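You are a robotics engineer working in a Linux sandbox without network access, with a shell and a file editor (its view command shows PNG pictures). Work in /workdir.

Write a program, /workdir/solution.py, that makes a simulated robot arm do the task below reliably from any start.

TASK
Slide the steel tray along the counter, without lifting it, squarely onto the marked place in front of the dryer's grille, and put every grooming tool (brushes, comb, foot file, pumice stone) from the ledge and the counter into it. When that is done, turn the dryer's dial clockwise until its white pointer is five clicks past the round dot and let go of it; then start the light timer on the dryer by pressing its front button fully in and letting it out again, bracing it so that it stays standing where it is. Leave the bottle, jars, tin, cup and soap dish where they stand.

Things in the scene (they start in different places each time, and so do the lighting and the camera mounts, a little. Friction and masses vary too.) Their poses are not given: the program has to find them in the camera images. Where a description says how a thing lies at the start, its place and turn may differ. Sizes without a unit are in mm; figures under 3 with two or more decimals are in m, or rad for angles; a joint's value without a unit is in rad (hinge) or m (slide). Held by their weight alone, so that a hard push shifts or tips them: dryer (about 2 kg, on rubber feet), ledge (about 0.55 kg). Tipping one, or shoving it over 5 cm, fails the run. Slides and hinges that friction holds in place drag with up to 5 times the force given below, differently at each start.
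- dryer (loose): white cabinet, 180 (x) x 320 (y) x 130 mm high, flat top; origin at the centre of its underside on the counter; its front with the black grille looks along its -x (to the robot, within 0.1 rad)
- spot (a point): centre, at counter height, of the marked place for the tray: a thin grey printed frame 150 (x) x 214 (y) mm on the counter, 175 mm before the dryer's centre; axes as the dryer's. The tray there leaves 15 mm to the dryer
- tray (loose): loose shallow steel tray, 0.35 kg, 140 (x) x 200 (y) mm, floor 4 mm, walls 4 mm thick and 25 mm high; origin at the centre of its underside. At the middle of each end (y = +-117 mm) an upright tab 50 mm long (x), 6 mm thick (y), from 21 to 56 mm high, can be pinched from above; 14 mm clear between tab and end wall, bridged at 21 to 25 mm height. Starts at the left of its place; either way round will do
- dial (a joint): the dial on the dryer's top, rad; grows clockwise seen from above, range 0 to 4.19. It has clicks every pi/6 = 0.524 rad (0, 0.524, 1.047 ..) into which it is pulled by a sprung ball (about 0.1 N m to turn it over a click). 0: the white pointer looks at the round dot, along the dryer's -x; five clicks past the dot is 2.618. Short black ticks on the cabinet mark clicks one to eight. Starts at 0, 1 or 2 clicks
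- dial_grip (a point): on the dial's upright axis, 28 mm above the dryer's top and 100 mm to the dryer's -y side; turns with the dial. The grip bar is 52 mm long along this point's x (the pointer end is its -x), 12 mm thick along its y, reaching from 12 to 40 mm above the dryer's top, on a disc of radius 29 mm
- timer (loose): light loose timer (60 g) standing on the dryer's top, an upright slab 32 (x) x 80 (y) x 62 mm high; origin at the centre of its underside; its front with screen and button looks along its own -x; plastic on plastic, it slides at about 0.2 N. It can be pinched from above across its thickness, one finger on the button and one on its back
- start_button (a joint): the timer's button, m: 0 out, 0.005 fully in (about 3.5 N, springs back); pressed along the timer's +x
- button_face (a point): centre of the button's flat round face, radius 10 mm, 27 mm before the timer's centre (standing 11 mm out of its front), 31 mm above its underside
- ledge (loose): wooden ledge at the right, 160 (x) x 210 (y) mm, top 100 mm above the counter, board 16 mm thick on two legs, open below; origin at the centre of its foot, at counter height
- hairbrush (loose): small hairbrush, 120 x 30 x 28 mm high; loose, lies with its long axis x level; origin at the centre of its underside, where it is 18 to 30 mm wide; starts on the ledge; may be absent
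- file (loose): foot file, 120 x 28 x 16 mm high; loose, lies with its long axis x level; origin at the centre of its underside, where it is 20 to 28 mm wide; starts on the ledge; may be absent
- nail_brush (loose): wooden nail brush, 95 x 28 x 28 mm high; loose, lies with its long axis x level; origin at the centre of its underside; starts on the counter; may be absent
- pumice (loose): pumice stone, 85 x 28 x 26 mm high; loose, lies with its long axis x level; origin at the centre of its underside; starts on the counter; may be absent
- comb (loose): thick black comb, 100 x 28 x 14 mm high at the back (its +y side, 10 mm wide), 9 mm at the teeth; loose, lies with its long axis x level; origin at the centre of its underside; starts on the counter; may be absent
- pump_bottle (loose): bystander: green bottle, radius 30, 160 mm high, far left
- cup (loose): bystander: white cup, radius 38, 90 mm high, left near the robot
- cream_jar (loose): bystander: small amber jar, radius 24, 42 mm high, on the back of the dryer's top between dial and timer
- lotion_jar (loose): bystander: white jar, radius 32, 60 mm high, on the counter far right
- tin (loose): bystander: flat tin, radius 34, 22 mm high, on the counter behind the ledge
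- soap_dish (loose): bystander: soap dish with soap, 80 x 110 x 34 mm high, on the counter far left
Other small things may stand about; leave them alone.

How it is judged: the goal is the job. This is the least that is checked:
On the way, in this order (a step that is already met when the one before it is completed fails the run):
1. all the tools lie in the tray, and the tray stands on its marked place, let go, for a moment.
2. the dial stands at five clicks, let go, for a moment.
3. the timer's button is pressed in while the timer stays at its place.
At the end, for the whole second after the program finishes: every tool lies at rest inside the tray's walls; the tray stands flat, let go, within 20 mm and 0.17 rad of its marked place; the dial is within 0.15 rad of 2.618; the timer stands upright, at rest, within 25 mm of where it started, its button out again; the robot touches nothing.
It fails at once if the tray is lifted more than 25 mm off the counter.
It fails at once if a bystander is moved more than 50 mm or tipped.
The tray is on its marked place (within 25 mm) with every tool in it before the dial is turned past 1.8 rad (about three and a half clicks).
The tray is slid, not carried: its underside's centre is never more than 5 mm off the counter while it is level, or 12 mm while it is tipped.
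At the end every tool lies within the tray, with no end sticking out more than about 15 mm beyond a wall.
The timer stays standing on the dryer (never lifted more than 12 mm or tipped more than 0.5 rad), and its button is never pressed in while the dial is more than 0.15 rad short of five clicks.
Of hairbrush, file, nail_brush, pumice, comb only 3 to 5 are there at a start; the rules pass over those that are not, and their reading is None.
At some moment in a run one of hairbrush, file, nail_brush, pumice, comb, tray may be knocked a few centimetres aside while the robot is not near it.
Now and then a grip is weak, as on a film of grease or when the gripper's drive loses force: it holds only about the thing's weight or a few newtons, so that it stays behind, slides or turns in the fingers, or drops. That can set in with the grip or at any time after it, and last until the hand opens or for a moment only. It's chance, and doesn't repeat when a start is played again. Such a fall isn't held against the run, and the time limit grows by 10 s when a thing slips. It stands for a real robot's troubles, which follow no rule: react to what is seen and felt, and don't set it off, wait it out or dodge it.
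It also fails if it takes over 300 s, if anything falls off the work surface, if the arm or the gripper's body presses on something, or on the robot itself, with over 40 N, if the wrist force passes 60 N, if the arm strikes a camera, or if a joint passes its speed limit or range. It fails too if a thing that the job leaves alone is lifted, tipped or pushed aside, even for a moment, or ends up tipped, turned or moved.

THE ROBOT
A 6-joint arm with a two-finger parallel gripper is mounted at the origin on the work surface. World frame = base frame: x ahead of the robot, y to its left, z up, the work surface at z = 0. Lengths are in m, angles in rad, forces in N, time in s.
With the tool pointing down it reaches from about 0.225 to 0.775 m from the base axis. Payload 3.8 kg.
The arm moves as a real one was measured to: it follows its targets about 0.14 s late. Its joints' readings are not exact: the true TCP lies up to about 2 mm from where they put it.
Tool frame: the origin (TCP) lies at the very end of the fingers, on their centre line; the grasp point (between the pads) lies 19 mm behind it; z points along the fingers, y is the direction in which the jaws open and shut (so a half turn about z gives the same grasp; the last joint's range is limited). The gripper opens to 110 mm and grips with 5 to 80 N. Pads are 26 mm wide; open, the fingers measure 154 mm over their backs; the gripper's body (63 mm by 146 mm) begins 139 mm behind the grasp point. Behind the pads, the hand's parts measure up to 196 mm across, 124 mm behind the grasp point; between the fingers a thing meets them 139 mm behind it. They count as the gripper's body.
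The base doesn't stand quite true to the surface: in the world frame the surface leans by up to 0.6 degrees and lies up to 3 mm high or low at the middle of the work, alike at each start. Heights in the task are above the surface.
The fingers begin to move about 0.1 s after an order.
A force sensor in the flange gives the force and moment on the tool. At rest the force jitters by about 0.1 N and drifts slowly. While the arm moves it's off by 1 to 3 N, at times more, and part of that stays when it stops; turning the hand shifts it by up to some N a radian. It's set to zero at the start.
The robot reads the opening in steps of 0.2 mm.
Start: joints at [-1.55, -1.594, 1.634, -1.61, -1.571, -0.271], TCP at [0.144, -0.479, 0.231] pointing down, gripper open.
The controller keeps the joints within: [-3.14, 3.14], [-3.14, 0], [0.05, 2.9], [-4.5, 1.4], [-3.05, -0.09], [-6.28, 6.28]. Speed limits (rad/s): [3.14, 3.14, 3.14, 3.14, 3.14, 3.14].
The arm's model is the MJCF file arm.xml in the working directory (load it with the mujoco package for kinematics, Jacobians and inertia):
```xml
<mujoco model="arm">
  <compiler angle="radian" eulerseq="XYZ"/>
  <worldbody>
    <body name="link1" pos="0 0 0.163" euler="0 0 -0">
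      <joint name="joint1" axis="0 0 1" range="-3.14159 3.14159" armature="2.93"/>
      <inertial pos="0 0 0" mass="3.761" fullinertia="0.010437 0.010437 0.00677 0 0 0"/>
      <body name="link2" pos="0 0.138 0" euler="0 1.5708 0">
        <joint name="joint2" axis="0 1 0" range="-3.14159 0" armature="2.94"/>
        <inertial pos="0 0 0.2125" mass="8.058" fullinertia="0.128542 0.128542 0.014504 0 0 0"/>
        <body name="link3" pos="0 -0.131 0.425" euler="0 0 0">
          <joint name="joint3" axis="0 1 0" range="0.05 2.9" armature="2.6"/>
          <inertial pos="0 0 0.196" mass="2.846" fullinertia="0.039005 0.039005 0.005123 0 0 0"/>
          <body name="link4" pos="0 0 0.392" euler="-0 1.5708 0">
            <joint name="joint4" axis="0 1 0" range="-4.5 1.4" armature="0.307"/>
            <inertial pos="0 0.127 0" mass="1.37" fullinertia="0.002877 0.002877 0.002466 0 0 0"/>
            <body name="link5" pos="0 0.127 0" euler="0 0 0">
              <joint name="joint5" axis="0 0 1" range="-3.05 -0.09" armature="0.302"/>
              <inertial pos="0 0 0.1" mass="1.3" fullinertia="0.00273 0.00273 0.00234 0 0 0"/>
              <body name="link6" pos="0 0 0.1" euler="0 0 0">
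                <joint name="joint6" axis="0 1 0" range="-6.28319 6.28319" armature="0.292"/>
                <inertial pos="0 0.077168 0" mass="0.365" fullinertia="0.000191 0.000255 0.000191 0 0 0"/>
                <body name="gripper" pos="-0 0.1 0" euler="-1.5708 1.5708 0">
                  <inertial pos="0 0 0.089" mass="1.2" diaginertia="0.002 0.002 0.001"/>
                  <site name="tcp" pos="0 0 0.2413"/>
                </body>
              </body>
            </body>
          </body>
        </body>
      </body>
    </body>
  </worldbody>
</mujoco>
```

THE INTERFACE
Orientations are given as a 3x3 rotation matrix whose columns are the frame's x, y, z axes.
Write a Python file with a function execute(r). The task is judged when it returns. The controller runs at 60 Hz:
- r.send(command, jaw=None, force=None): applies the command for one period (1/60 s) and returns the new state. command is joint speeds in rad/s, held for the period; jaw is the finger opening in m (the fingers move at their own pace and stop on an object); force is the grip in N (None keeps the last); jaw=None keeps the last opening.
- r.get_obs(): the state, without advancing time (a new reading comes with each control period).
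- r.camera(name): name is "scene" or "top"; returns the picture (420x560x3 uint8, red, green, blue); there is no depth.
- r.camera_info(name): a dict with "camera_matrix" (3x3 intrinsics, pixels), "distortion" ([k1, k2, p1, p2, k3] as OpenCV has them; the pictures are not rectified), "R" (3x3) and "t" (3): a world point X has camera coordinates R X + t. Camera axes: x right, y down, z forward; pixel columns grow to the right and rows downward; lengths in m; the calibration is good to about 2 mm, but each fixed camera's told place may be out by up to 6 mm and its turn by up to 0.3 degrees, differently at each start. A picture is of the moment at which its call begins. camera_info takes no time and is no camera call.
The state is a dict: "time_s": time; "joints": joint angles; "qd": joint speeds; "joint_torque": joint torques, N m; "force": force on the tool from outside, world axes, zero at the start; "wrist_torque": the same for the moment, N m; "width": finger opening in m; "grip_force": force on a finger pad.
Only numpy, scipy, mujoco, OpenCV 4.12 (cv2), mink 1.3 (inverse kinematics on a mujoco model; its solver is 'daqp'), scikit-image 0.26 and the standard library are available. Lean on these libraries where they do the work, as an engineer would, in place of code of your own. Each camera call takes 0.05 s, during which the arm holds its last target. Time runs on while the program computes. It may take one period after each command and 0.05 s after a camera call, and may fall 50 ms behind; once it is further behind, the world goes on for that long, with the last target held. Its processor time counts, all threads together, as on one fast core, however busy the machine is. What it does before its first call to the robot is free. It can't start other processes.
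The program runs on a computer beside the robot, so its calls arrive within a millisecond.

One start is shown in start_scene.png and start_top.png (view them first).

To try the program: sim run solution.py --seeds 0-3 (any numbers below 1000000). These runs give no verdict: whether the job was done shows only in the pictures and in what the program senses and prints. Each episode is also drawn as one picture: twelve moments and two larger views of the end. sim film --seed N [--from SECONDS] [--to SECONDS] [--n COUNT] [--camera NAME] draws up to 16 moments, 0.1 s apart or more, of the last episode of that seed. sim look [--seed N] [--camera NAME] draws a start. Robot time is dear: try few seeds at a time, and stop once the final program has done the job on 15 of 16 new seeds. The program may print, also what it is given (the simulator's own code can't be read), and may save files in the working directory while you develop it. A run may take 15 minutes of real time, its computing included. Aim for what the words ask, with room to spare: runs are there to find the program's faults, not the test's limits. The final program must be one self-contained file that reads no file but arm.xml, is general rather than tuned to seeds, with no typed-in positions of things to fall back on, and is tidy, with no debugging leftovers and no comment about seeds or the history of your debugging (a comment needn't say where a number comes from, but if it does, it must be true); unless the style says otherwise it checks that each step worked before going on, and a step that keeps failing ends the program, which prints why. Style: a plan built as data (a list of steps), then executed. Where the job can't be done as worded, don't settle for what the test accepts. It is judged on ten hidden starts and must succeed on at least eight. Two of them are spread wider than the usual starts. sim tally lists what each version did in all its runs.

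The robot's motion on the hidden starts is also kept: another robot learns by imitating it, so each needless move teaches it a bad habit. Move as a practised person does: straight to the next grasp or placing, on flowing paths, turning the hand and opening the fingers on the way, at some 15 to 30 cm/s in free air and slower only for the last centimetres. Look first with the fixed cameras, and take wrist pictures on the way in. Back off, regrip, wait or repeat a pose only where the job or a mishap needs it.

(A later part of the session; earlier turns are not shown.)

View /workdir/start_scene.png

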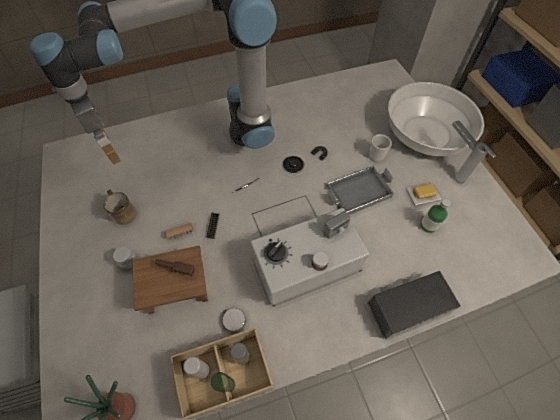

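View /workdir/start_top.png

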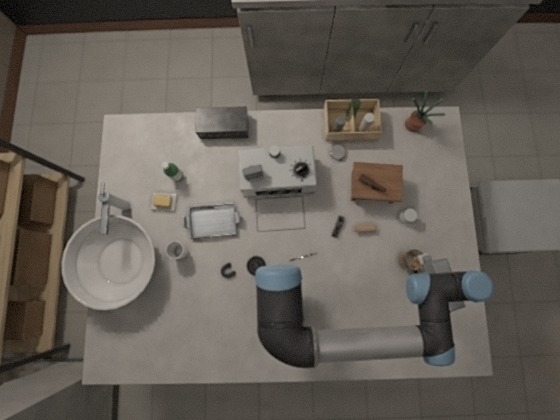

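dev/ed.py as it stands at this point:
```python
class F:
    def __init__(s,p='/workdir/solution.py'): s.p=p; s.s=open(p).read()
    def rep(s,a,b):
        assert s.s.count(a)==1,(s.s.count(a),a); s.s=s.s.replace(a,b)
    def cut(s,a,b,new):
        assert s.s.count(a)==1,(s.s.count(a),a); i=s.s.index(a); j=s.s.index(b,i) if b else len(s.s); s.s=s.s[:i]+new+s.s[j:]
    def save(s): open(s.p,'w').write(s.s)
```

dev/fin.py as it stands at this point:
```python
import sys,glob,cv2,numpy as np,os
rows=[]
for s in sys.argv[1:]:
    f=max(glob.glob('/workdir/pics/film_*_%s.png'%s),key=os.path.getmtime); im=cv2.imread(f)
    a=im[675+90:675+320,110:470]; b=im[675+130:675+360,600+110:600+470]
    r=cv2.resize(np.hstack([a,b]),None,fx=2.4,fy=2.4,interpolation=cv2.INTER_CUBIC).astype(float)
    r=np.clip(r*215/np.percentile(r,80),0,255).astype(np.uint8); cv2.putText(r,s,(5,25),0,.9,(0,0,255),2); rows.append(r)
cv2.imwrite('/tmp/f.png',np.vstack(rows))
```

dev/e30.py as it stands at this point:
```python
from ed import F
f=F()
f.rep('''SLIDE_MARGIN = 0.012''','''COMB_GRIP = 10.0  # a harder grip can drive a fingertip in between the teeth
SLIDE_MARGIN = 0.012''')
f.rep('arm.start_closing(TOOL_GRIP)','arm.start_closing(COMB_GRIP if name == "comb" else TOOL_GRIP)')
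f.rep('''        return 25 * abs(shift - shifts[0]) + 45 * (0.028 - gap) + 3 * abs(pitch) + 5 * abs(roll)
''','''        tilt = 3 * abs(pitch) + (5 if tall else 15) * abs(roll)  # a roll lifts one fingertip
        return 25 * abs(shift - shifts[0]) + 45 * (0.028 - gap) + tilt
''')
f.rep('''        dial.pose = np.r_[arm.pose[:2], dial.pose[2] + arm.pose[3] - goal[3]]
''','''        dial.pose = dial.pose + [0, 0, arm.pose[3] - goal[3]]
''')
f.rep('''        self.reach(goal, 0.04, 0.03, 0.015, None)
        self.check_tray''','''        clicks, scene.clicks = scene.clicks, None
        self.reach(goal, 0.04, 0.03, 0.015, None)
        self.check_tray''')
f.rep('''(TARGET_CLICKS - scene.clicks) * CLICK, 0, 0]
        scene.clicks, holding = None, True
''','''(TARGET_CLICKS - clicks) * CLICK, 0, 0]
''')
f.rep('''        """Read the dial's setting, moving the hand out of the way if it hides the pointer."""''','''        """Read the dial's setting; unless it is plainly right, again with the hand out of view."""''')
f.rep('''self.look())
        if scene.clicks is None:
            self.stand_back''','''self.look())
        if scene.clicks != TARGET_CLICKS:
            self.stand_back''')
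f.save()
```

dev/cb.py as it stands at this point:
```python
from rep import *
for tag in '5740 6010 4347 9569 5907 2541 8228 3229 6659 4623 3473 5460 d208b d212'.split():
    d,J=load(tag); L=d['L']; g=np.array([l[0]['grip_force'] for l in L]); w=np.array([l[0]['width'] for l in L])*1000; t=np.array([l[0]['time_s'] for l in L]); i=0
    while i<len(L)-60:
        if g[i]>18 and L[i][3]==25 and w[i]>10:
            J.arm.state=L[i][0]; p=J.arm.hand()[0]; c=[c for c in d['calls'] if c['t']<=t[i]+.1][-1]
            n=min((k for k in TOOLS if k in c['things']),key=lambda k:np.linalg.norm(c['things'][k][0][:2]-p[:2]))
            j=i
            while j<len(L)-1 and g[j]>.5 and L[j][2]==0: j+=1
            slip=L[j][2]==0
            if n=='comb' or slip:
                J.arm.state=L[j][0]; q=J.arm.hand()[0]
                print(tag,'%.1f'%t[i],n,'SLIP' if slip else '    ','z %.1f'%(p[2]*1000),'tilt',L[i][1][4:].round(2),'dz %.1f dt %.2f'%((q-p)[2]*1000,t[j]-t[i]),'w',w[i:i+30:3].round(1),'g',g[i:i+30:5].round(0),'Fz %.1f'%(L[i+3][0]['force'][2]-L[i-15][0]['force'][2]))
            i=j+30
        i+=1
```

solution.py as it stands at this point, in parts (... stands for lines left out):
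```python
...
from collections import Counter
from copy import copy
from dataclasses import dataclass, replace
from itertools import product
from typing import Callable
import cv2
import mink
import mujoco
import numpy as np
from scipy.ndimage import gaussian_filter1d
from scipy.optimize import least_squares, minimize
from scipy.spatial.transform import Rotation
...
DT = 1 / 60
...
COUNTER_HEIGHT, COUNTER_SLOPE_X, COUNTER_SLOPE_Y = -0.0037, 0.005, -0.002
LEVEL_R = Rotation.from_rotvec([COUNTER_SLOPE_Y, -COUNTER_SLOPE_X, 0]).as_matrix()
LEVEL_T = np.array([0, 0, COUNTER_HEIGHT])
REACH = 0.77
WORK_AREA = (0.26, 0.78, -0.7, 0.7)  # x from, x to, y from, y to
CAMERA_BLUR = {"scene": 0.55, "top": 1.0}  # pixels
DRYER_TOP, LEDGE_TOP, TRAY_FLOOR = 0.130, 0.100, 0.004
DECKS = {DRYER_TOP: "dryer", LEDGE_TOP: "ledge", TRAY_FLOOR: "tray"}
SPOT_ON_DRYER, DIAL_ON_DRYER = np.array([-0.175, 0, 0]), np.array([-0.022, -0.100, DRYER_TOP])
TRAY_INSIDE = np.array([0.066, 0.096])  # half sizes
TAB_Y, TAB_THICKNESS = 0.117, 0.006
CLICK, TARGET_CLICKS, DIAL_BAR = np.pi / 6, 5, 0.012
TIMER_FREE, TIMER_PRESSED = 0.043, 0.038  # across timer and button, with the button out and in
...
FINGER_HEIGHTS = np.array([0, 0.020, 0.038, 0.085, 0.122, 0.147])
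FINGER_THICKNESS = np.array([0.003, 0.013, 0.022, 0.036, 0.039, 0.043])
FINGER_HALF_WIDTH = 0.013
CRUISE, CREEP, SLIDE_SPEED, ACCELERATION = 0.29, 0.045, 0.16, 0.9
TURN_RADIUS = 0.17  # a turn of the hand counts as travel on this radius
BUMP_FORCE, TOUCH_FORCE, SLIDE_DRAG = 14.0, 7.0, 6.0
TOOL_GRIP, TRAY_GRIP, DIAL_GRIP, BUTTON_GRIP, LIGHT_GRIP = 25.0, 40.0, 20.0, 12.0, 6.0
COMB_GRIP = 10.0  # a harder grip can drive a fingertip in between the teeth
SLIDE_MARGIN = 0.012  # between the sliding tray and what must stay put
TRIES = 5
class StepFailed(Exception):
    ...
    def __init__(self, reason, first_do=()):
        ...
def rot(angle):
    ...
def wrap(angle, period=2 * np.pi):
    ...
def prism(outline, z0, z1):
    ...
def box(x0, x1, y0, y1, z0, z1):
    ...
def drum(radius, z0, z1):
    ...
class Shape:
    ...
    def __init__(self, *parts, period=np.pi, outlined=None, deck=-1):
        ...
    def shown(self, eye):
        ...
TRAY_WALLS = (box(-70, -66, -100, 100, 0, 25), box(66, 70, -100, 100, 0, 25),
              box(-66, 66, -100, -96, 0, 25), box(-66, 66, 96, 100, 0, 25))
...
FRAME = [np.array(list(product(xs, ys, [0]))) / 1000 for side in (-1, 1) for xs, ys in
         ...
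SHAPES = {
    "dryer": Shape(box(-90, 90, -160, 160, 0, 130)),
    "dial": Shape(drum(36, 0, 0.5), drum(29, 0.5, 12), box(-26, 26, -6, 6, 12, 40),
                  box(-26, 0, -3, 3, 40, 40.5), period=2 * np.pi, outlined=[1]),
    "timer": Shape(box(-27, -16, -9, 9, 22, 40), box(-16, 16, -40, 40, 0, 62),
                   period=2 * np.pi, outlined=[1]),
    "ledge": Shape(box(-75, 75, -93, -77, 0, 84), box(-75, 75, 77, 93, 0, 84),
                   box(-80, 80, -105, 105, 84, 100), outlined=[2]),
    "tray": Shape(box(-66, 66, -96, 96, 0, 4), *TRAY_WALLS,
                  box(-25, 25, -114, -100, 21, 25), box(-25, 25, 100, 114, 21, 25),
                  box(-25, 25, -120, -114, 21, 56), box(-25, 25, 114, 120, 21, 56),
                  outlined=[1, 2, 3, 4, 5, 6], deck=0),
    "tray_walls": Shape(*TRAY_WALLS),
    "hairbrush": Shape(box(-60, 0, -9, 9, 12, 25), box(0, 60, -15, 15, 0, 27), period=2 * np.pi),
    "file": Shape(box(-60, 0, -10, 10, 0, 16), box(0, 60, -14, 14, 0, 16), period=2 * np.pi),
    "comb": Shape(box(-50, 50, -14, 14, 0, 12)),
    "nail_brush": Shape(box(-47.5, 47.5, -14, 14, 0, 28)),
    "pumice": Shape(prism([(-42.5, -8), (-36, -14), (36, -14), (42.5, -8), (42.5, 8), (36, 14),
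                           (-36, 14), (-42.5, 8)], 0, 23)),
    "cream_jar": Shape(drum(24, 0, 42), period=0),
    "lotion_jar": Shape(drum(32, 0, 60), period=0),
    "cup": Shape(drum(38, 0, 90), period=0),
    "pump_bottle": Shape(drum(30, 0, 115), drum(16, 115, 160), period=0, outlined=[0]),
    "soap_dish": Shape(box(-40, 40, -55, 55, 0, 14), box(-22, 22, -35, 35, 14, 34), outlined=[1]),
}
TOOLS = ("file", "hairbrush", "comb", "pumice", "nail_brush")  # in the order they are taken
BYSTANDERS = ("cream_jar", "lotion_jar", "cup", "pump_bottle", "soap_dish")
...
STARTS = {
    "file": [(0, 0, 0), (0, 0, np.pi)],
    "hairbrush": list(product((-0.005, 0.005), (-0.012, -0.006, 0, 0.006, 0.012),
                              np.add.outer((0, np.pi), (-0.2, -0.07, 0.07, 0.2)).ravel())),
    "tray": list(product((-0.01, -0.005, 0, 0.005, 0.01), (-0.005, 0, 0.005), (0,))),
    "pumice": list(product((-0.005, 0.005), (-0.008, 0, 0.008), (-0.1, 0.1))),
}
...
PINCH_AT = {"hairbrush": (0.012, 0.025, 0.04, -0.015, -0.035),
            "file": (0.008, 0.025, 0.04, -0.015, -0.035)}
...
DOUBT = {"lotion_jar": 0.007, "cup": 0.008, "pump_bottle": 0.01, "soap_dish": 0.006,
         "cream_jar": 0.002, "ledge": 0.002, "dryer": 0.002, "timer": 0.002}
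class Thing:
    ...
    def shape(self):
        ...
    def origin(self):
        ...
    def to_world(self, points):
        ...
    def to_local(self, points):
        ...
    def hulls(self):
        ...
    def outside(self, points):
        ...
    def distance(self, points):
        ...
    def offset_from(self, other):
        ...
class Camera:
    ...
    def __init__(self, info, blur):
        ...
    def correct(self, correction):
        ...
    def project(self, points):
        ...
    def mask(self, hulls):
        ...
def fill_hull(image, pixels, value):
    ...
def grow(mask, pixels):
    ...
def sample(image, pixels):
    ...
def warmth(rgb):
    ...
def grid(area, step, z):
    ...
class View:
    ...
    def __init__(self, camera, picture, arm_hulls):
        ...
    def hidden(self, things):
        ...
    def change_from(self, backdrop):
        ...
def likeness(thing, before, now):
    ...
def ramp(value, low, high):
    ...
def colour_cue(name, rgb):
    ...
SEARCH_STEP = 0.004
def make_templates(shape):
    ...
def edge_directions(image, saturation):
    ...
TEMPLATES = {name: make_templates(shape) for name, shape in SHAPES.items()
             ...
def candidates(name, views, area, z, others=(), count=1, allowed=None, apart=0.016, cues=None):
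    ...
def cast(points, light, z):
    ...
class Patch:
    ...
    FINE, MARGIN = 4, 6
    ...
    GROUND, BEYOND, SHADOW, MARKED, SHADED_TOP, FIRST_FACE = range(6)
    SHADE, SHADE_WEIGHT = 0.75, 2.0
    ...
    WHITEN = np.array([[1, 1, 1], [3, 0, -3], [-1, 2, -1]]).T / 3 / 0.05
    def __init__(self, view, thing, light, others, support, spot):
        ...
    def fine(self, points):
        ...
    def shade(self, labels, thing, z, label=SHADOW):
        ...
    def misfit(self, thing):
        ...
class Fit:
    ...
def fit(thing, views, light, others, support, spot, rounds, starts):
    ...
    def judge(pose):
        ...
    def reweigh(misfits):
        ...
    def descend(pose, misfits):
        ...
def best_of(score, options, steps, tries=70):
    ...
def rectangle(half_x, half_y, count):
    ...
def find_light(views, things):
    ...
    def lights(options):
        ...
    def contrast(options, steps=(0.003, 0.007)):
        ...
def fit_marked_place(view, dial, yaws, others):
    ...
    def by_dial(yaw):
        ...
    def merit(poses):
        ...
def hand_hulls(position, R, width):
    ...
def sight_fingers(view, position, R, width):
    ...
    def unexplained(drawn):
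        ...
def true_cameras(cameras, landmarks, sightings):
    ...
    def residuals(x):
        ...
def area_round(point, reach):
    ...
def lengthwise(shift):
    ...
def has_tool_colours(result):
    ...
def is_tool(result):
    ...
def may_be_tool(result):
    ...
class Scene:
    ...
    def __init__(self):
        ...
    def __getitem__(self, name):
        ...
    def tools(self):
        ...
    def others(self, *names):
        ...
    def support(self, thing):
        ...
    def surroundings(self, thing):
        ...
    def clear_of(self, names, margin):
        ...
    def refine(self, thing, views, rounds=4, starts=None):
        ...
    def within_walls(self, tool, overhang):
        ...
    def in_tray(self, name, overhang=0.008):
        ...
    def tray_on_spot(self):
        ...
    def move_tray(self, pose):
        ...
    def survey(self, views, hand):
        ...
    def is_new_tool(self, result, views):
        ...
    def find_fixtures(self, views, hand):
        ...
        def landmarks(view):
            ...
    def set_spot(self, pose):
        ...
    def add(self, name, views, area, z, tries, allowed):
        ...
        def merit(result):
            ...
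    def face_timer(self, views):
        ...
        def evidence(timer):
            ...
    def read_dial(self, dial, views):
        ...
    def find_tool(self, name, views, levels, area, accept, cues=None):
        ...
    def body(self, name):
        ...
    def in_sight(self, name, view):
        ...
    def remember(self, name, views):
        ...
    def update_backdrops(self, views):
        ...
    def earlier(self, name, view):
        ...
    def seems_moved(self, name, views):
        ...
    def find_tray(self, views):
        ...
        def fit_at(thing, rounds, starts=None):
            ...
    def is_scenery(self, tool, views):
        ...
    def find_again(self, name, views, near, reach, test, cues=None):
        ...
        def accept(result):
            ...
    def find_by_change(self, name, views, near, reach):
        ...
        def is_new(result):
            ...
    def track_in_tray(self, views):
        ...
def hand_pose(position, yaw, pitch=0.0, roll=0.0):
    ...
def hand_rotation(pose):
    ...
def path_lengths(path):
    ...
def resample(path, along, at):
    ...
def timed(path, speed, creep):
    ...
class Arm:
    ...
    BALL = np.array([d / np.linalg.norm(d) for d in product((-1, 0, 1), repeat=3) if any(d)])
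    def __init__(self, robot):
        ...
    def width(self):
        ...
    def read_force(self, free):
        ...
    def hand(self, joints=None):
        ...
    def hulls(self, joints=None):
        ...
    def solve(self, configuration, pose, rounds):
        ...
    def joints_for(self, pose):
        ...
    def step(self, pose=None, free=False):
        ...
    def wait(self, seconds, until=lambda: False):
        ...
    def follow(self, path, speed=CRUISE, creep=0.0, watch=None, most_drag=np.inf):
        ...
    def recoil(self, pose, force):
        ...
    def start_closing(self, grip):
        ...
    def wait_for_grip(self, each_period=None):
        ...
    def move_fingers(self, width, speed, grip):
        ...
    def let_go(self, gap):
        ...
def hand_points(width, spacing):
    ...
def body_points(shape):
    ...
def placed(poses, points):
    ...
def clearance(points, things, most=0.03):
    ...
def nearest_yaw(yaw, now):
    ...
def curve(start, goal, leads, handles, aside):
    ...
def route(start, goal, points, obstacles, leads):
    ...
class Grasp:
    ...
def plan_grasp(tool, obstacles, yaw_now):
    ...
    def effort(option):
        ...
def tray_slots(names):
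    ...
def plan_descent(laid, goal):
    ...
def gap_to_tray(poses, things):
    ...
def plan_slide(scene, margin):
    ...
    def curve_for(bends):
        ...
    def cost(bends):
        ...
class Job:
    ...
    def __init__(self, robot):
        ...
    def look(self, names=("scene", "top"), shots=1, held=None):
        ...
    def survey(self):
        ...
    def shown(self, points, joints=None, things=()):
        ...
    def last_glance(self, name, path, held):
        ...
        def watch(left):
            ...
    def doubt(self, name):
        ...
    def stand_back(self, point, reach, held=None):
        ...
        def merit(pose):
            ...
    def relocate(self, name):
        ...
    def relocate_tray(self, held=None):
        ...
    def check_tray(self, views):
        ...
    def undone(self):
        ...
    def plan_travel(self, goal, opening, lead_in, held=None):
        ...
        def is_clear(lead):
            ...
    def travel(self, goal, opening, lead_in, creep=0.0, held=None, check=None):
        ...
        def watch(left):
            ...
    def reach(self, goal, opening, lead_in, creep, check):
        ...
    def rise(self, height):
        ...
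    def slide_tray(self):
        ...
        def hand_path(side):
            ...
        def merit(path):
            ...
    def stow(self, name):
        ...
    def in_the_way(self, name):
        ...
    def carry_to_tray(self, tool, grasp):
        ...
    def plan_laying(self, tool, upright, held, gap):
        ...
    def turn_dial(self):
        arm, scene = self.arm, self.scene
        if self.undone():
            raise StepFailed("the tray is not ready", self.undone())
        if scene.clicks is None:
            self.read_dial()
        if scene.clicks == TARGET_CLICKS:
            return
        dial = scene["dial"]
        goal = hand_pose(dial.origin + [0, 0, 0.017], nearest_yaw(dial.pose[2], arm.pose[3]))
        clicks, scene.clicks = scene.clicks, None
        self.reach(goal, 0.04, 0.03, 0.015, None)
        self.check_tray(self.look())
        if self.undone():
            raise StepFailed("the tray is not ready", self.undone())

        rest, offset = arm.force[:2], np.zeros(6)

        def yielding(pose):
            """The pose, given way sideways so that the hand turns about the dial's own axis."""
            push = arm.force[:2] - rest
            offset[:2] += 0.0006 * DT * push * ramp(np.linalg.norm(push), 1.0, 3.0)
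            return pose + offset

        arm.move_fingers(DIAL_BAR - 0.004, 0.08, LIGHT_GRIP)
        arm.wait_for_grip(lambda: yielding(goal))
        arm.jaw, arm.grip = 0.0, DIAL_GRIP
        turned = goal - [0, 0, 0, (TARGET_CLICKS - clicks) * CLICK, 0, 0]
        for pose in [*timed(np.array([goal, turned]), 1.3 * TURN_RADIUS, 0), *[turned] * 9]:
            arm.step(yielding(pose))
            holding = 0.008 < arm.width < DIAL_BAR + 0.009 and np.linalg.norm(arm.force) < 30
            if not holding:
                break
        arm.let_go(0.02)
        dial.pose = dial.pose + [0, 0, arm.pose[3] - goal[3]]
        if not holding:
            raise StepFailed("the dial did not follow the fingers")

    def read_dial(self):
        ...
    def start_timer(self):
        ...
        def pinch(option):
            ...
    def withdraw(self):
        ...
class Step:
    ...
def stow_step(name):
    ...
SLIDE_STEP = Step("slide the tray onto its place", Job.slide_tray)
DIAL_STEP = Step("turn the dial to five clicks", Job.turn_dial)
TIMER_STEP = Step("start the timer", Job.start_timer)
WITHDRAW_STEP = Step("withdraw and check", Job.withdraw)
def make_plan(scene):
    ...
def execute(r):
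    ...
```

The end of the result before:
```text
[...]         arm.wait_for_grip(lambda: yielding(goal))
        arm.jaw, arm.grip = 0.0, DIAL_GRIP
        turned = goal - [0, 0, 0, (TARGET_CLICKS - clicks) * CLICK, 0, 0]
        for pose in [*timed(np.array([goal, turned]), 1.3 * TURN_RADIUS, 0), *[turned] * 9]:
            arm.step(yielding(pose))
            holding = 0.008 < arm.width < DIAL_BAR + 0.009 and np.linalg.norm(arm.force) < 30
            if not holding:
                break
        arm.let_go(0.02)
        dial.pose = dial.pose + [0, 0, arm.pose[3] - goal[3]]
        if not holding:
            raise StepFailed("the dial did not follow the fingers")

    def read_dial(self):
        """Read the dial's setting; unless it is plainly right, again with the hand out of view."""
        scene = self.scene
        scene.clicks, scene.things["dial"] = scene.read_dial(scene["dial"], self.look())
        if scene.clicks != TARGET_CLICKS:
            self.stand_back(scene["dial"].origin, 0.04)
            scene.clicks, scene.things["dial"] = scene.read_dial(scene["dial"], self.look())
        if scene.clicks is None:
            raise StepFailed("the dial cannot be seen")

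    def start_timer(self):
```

```bash
cd /workdir/dev && export OPENBLAS_NUM_THREADS=1 OMP_NUM_THREADS=1 PYTHONUNBUFFERED=1 && cat > e31.py <<'E'
from ed import F
f=F()
f.rep('''        clicks, scene.clicks = scene.clicks, None
        self.reach(goal, 0.04, 0.03, 0.015, None)
''','''        try:
            self.reach(goal, 0.04, 0.03, 0.015, None)
        except StepFailed:
            scene.clicks = None  # the bar may stand otherwise than was read
            raise
''')
f.rep('''(TARGET_CLICKS - clicks) * CLICK, 0, 0]
''','''(TARGET_CLICKS - scene.clicks) * CLICK, 0, 0]
        scene.clicks, holding = None, True
''')
f.save()
E
python e31.py; cd ..; awk 'length>100{print FNR}' solution.py; python dev/dry.py 'data/gn[0-2]*.pkl' | cut -c1-80; sim run dev/wrap.py --seeds 228,229 2>&1 | tail -40; sed -i "s/for tag in '5740.*split()/for tag in sys.argv[1:]/; s/g\[i\]>18 and L\[i\]\[3\]==25/g[i]>7 and L[i][3]==10/" dev/cb.py; python dev/cb.py 9047; python dev/fin.py 228 229
```

View /tmp/f.png

```text
n000 T 41.0 vmax 1.30 q6 -0.4..2.5 q3min 1.10 ikerr 0.0000 room 0.010 0.012 zmax
n005 T 39.7 vmax 1.30 q6 -1.0..2.3 q3min 1.20 ikerr 0.0000 room 0.030 0.007 zmax
n044 T 38.4 vmax 1.30 q6 -1.4..2.3 q3min 1.18 ikerr 0.0001 room 0.030 0.007 zmax
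n081 T 37.3 vmax 1.56 q6 -2.0..2.5 q3min 1.09 ikerr 0.0001 room 0.027 0.006 zmax
n114 T 28.4 vmax 1.51 q6 -2.0..2.2 q3min 1.21 ikerr 0.0000 room 0.011 0.030 zmax
n125 T 29.1 vmax 1.42 q6 -1.0..2.3 q3min 1.09 ikerr 0.0001 room 0.030 0.030 zmax
n143 T 36.5 vmax 1.66 q6 -1.9..2.5 q3min 1.08 ikerr 0.0001 room 0.017 0.006 zmax
n162 T 30.9 vmax 1.75 q6 -0.9..2.3 q3min 1.31 ikerr 0.0001 room 0.029 0.030 zmax
n194 T 42.1 vmax 1.50 q6 -1.1..2.3 q3min 1.28 ikerr 0.0000 room 0.030 0.009 zmax
n220 T 35.7 vmax 1.44 q6 -1.5..2.4 q3min 1.16 ikerr 0.0001 room 0.021 0.030 zmax
n222 T 33.0 vmax 1.40 q6 -1.3..2.5 q3min 1.07 ikerr 0.0000 room 0.030 0.030 zmax
n238 T 42.6 vmax 1.44 q6 -0.8..2.4 q3min 1.08 ikerr 0.0000 room 0.029 0.022 zmax
n263 T 40.5 vmax 1.36 q6 -1.9..2.3 q3min 1.25 ikerr 0.0000 room 0.017 0.008 zmax
n266 T 32.9 vmax 1.47 q6 -1.6..2.3 q3min 1.22 ikerr 0.0000 room 0.030 0.030 zmax
seed 228: ran (39.57 s, 2.65 s of it while the program computed)
  peaks (forces smoothed over 0.04 s; joint_speed as a share of its limit): {'wrist_N': 8.33, 'joint_speed': 0.47}
  printed:
      9.0 s  done: slide the tray onto its place
     15.6 s  done: put the file in the tray
     21.9 s  done: put the comb in the tray
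     27.7 s  done: put the pumice in the tray
     32.9 s  done: turn the dial to five clicks
     36.3 s  done: start the timer
     38.1 s  done: withdraw and check
    log 9047
seed 229: ran (38.63 s, 2.06 s of it while the program computed)
  peaks (forces smoothed over 0.04 s; joint_speed as a share of its limit): {'wrist_N': 9.69, 'joint_speed': 0.55}
  printed:
      8.7 s  done: slide the tray onto its place
     14.2 s  done: put the file in the tray
     20.1 s  done: put the hairbrush in the tray
     25.3 s  done: put the pumice in the tray
     30.5 s  done: turn the dial to five clicks
     35.0 s  done: start the timer
     37.1 s  done: withdraw and check
    log 3506
seed 228 drawn, picture: /workdir/pics/film_216_228.png
seed 229 drawn, picture: /workdir/pics/film_216_229.png
2 run
9047 18.4 comb      z 3.2 tilt [0. 0.] dz 6.8 dt 3.28 w [26.2 26.2 26.2 26.2 26.2 26.2 26.2 26.2 26.2 26.2] g [10. 10. 10. 10. 10. 10.] Fz 2.8
```

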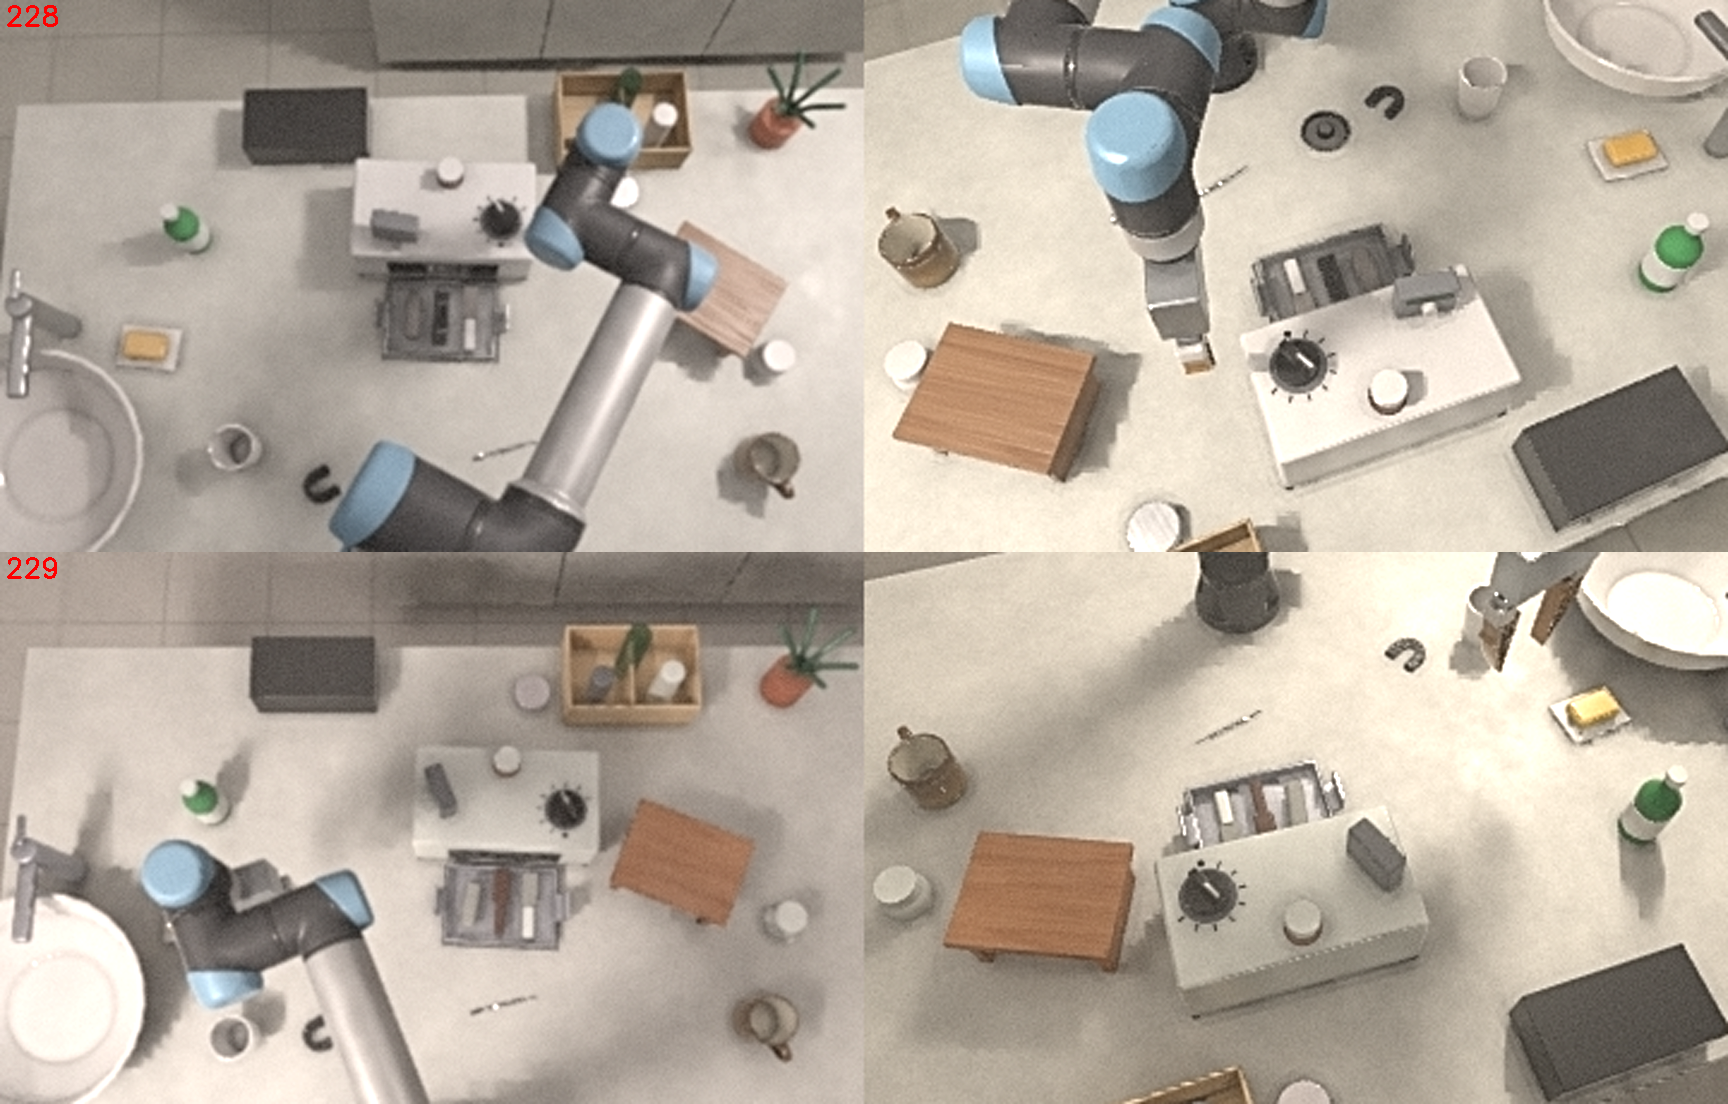

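```bash
cd /workdir && python - <<'E'
import ast,re
s=open('solution.py').read(); t=ast.parse(s)
names=set()
for n in ast.walk(t):
    if isinstance(n,(ast.FunctionDef,ast.ClassDef)): names.add(n.name)
    if isinstance(n,ast.Name) and isinstance(n.ctx,ast.Store): names.add(n.id)
    if isinstance(n,ast.Attribute) and isinstance(n.ctx,ast.Store): names.add(n.attr)
    if isinstance(n,ast.alias): names.add((n.asname or n.name).split('.')[0])
print('used once:',[n for n in names if len(re.findall(r'\b%s\b'%n,s))<2])
E
grep -n -i 'seed\|debug\|todo\|open(' solution.py; grep -c ' $' solution.py; grep -n '#' solution.py | grep -v -- '-----' | cut -c1-130; md5sum solution.py; cp solution.py dev/sol_d.py; sim run solution.py --seeds 240-243 2>&1 | grep -v 'done: put\|drawn'; python dev/fin.py 240 241 242 243
```

View /tmp/f.png

```text
used once: ['__getitem__']
0
29:# The counter in the base frame, measured by touch: z = height + slope_x * x + slope_y * y.
34:WORK_AREA = (0.26, 0.78, -0.7, 0.7)  # x from, x to, y from, y to
35:CAMERA_BLUR = {"scene": 0.55, "top": 1.0}  # pixels
40:TRAY_INSIDE = np.array([0.066, 0.096])  # half sizes
43:TIMER_FREE, TIMER_PRESSED = 0.043, 0.038  # across timer and button, with the button out and in
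45:# A finger's thickness at several heights above its tip (the last is its mount), and half its width.
51:TURN_RADIUS = 0.17  # a turn of the hand counts as travel on this radius
54:COMB_GRIP = 10.0  # a harder grip can drive a fingertip in between the teeth
55:SLIDE_MARGIN = 0.012  # between the sliding tray and what must stay put
136:# The four lines of the printed frame.
164:TOOLS = ("file", "hairbrush", "comb", "pumice", "nail_brush")  # in the order they are taken
166:# Where a fit starts from, for things whose rough pose can be off or the wrong way round.
174:# Where along their length the tools with a handle may be pinched, the best place first.
177:# Room to leave round a thing beyond its shape, for the error in where it was seen.
185:    pose: np.ndarray  # x, y, yaw
186:    z: float = 0.0  # height of its underside
428:    # BEYOND: the counter beyond a support's edge; MARKED: print on it, or the support's shadow.
431:    # From red, green, blue to lightness and two tints, each in units of its usual misfit.
521:    gain: float  # how much better the picture is explained with the thing than without
522:    share: float  # that gain as a share of all there was to explain
523:    colours: np.ndarray  # of the top of each part
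524:    visible: float  # the share of the thing that its best view shows
525:    rest: float  # the loss per pixel that is left
526:    lightness: float  # of the top against the ground, in the view that has the least sheen
605:                                 np.ones((5, 5), np.uint8)) for view in views]  # without thin lines
635:    outline = outline[outline[:, 0] < 0.06]  # the far side is too near the dryer's dark foot
754:        self.last_seen = {}  # (name, camera): the thing's pose, and a view that shows it there
755:        self.backdrops = {}  # camera: the scene without the arm, as it was at the last grasp
807:    # The first look
856:        if tool.name == "pumice":  # unlike a streak of shadow, it has two ends
977:    # Later looks
1008:            return False  # track_in_tray follows the tools in the tray
1057:                return False  # by its looks alone, a tab can pass for a tool across the wall
1125:    limit = np.where(s > s[-1] - creep, CREEP, speed) ** 2  # on the square of the speed
1348:    across *= -np.sign(across @ (start[:3] + goal[:3]))  # towards the robot
1372:    pose: np.ndarray  # of the hand
1387:        tilt = 3 * abs(pitch) + (5 if tall else 15) * abs(roll)  # a roll lifts one fingertip
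1427:    # Towards the head, up, and tilt (head down).
1496:        self.lost = {}  # tools whose pose is unknown, with the point near which they must be
1497:        self.last_held = None  # where the fingers last pressed on a tool
1499:        self.slide_unchecked = False  # until the tray has been seen in full after a slide
1503:    # Looking
1617:    # Moving
1670:    # The steps
1815:            scene.clicks = None  # the bar may stand otherwise than was read
f76f368769a6f4f401d31bcf9d60d8a2  solution.py
seed 240: ran (49.16 s, 2.17 s of it while the program computed)
  peaks (forces smoothed over 0.04 s; joint_speed as a share of its limit): {'wrist_N': 3.46, 'joint_speed': 0.44}
  printed:
      6.6 s  done: slide the tray onto its place
     41.7 s  done: turn the dial to five clicks
     45.8 s  done: start the timer
     47.7 s  done: withdraw and check
seed 241: ran (44.16 s, 10.61 s of it while the program computed)
  peaks (forces smoothed over 0.04 s; joint_speed as a share of its limit): {'wrist_N': 22.13, 'joint_speed': 0.51}
  printed:
      8.4 s  done: slide the tray onto its place
     33.6 s  could not put the pumice in the tray: the pumice touched down too early
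     35.5 s  could not put the pumice in the tray: the pumice cannot be found
     35.5 s  could not put the pumice in the tray: the pumice cannot be found
     35.5 s  could not put the pumice in the tray: the pumice cannot be found
     35.5 s  could not put the pumice in the tray: the pumice cannot be found
    Giving up after 5 tries to put the pumice in the tray.
seed 242: ran (46.84 s, 8.03 s of it while the program computed)
  peaks (forces smoothed over 0.04 s; joint_speed as a share of its limit): {'wrist_N': 4.37, 'joint_speed': 0.41}
  printed:
      9.3 s  done: slide the tray onto its place
     39.5 s  done: turn the dial to five clicks
     43.0 s  done: start the timer
     44.6 s  done: withdraw and check
seed 243: ran (38.15 s, 3.3 s of it while the program computed)
  peaks (forces smoothed over 0.04 s; joint_speed as a share of its limit): {'wrist_N': 6.89, 'joint_speed': 0.41}
  printed:
      9.2 s  done: slide the tray onto its place
     31.4 s  done: turn the dial to five clicks
     34.9 s  done: start the timer
     36.8 s  done: withdraw and check
4 run
```

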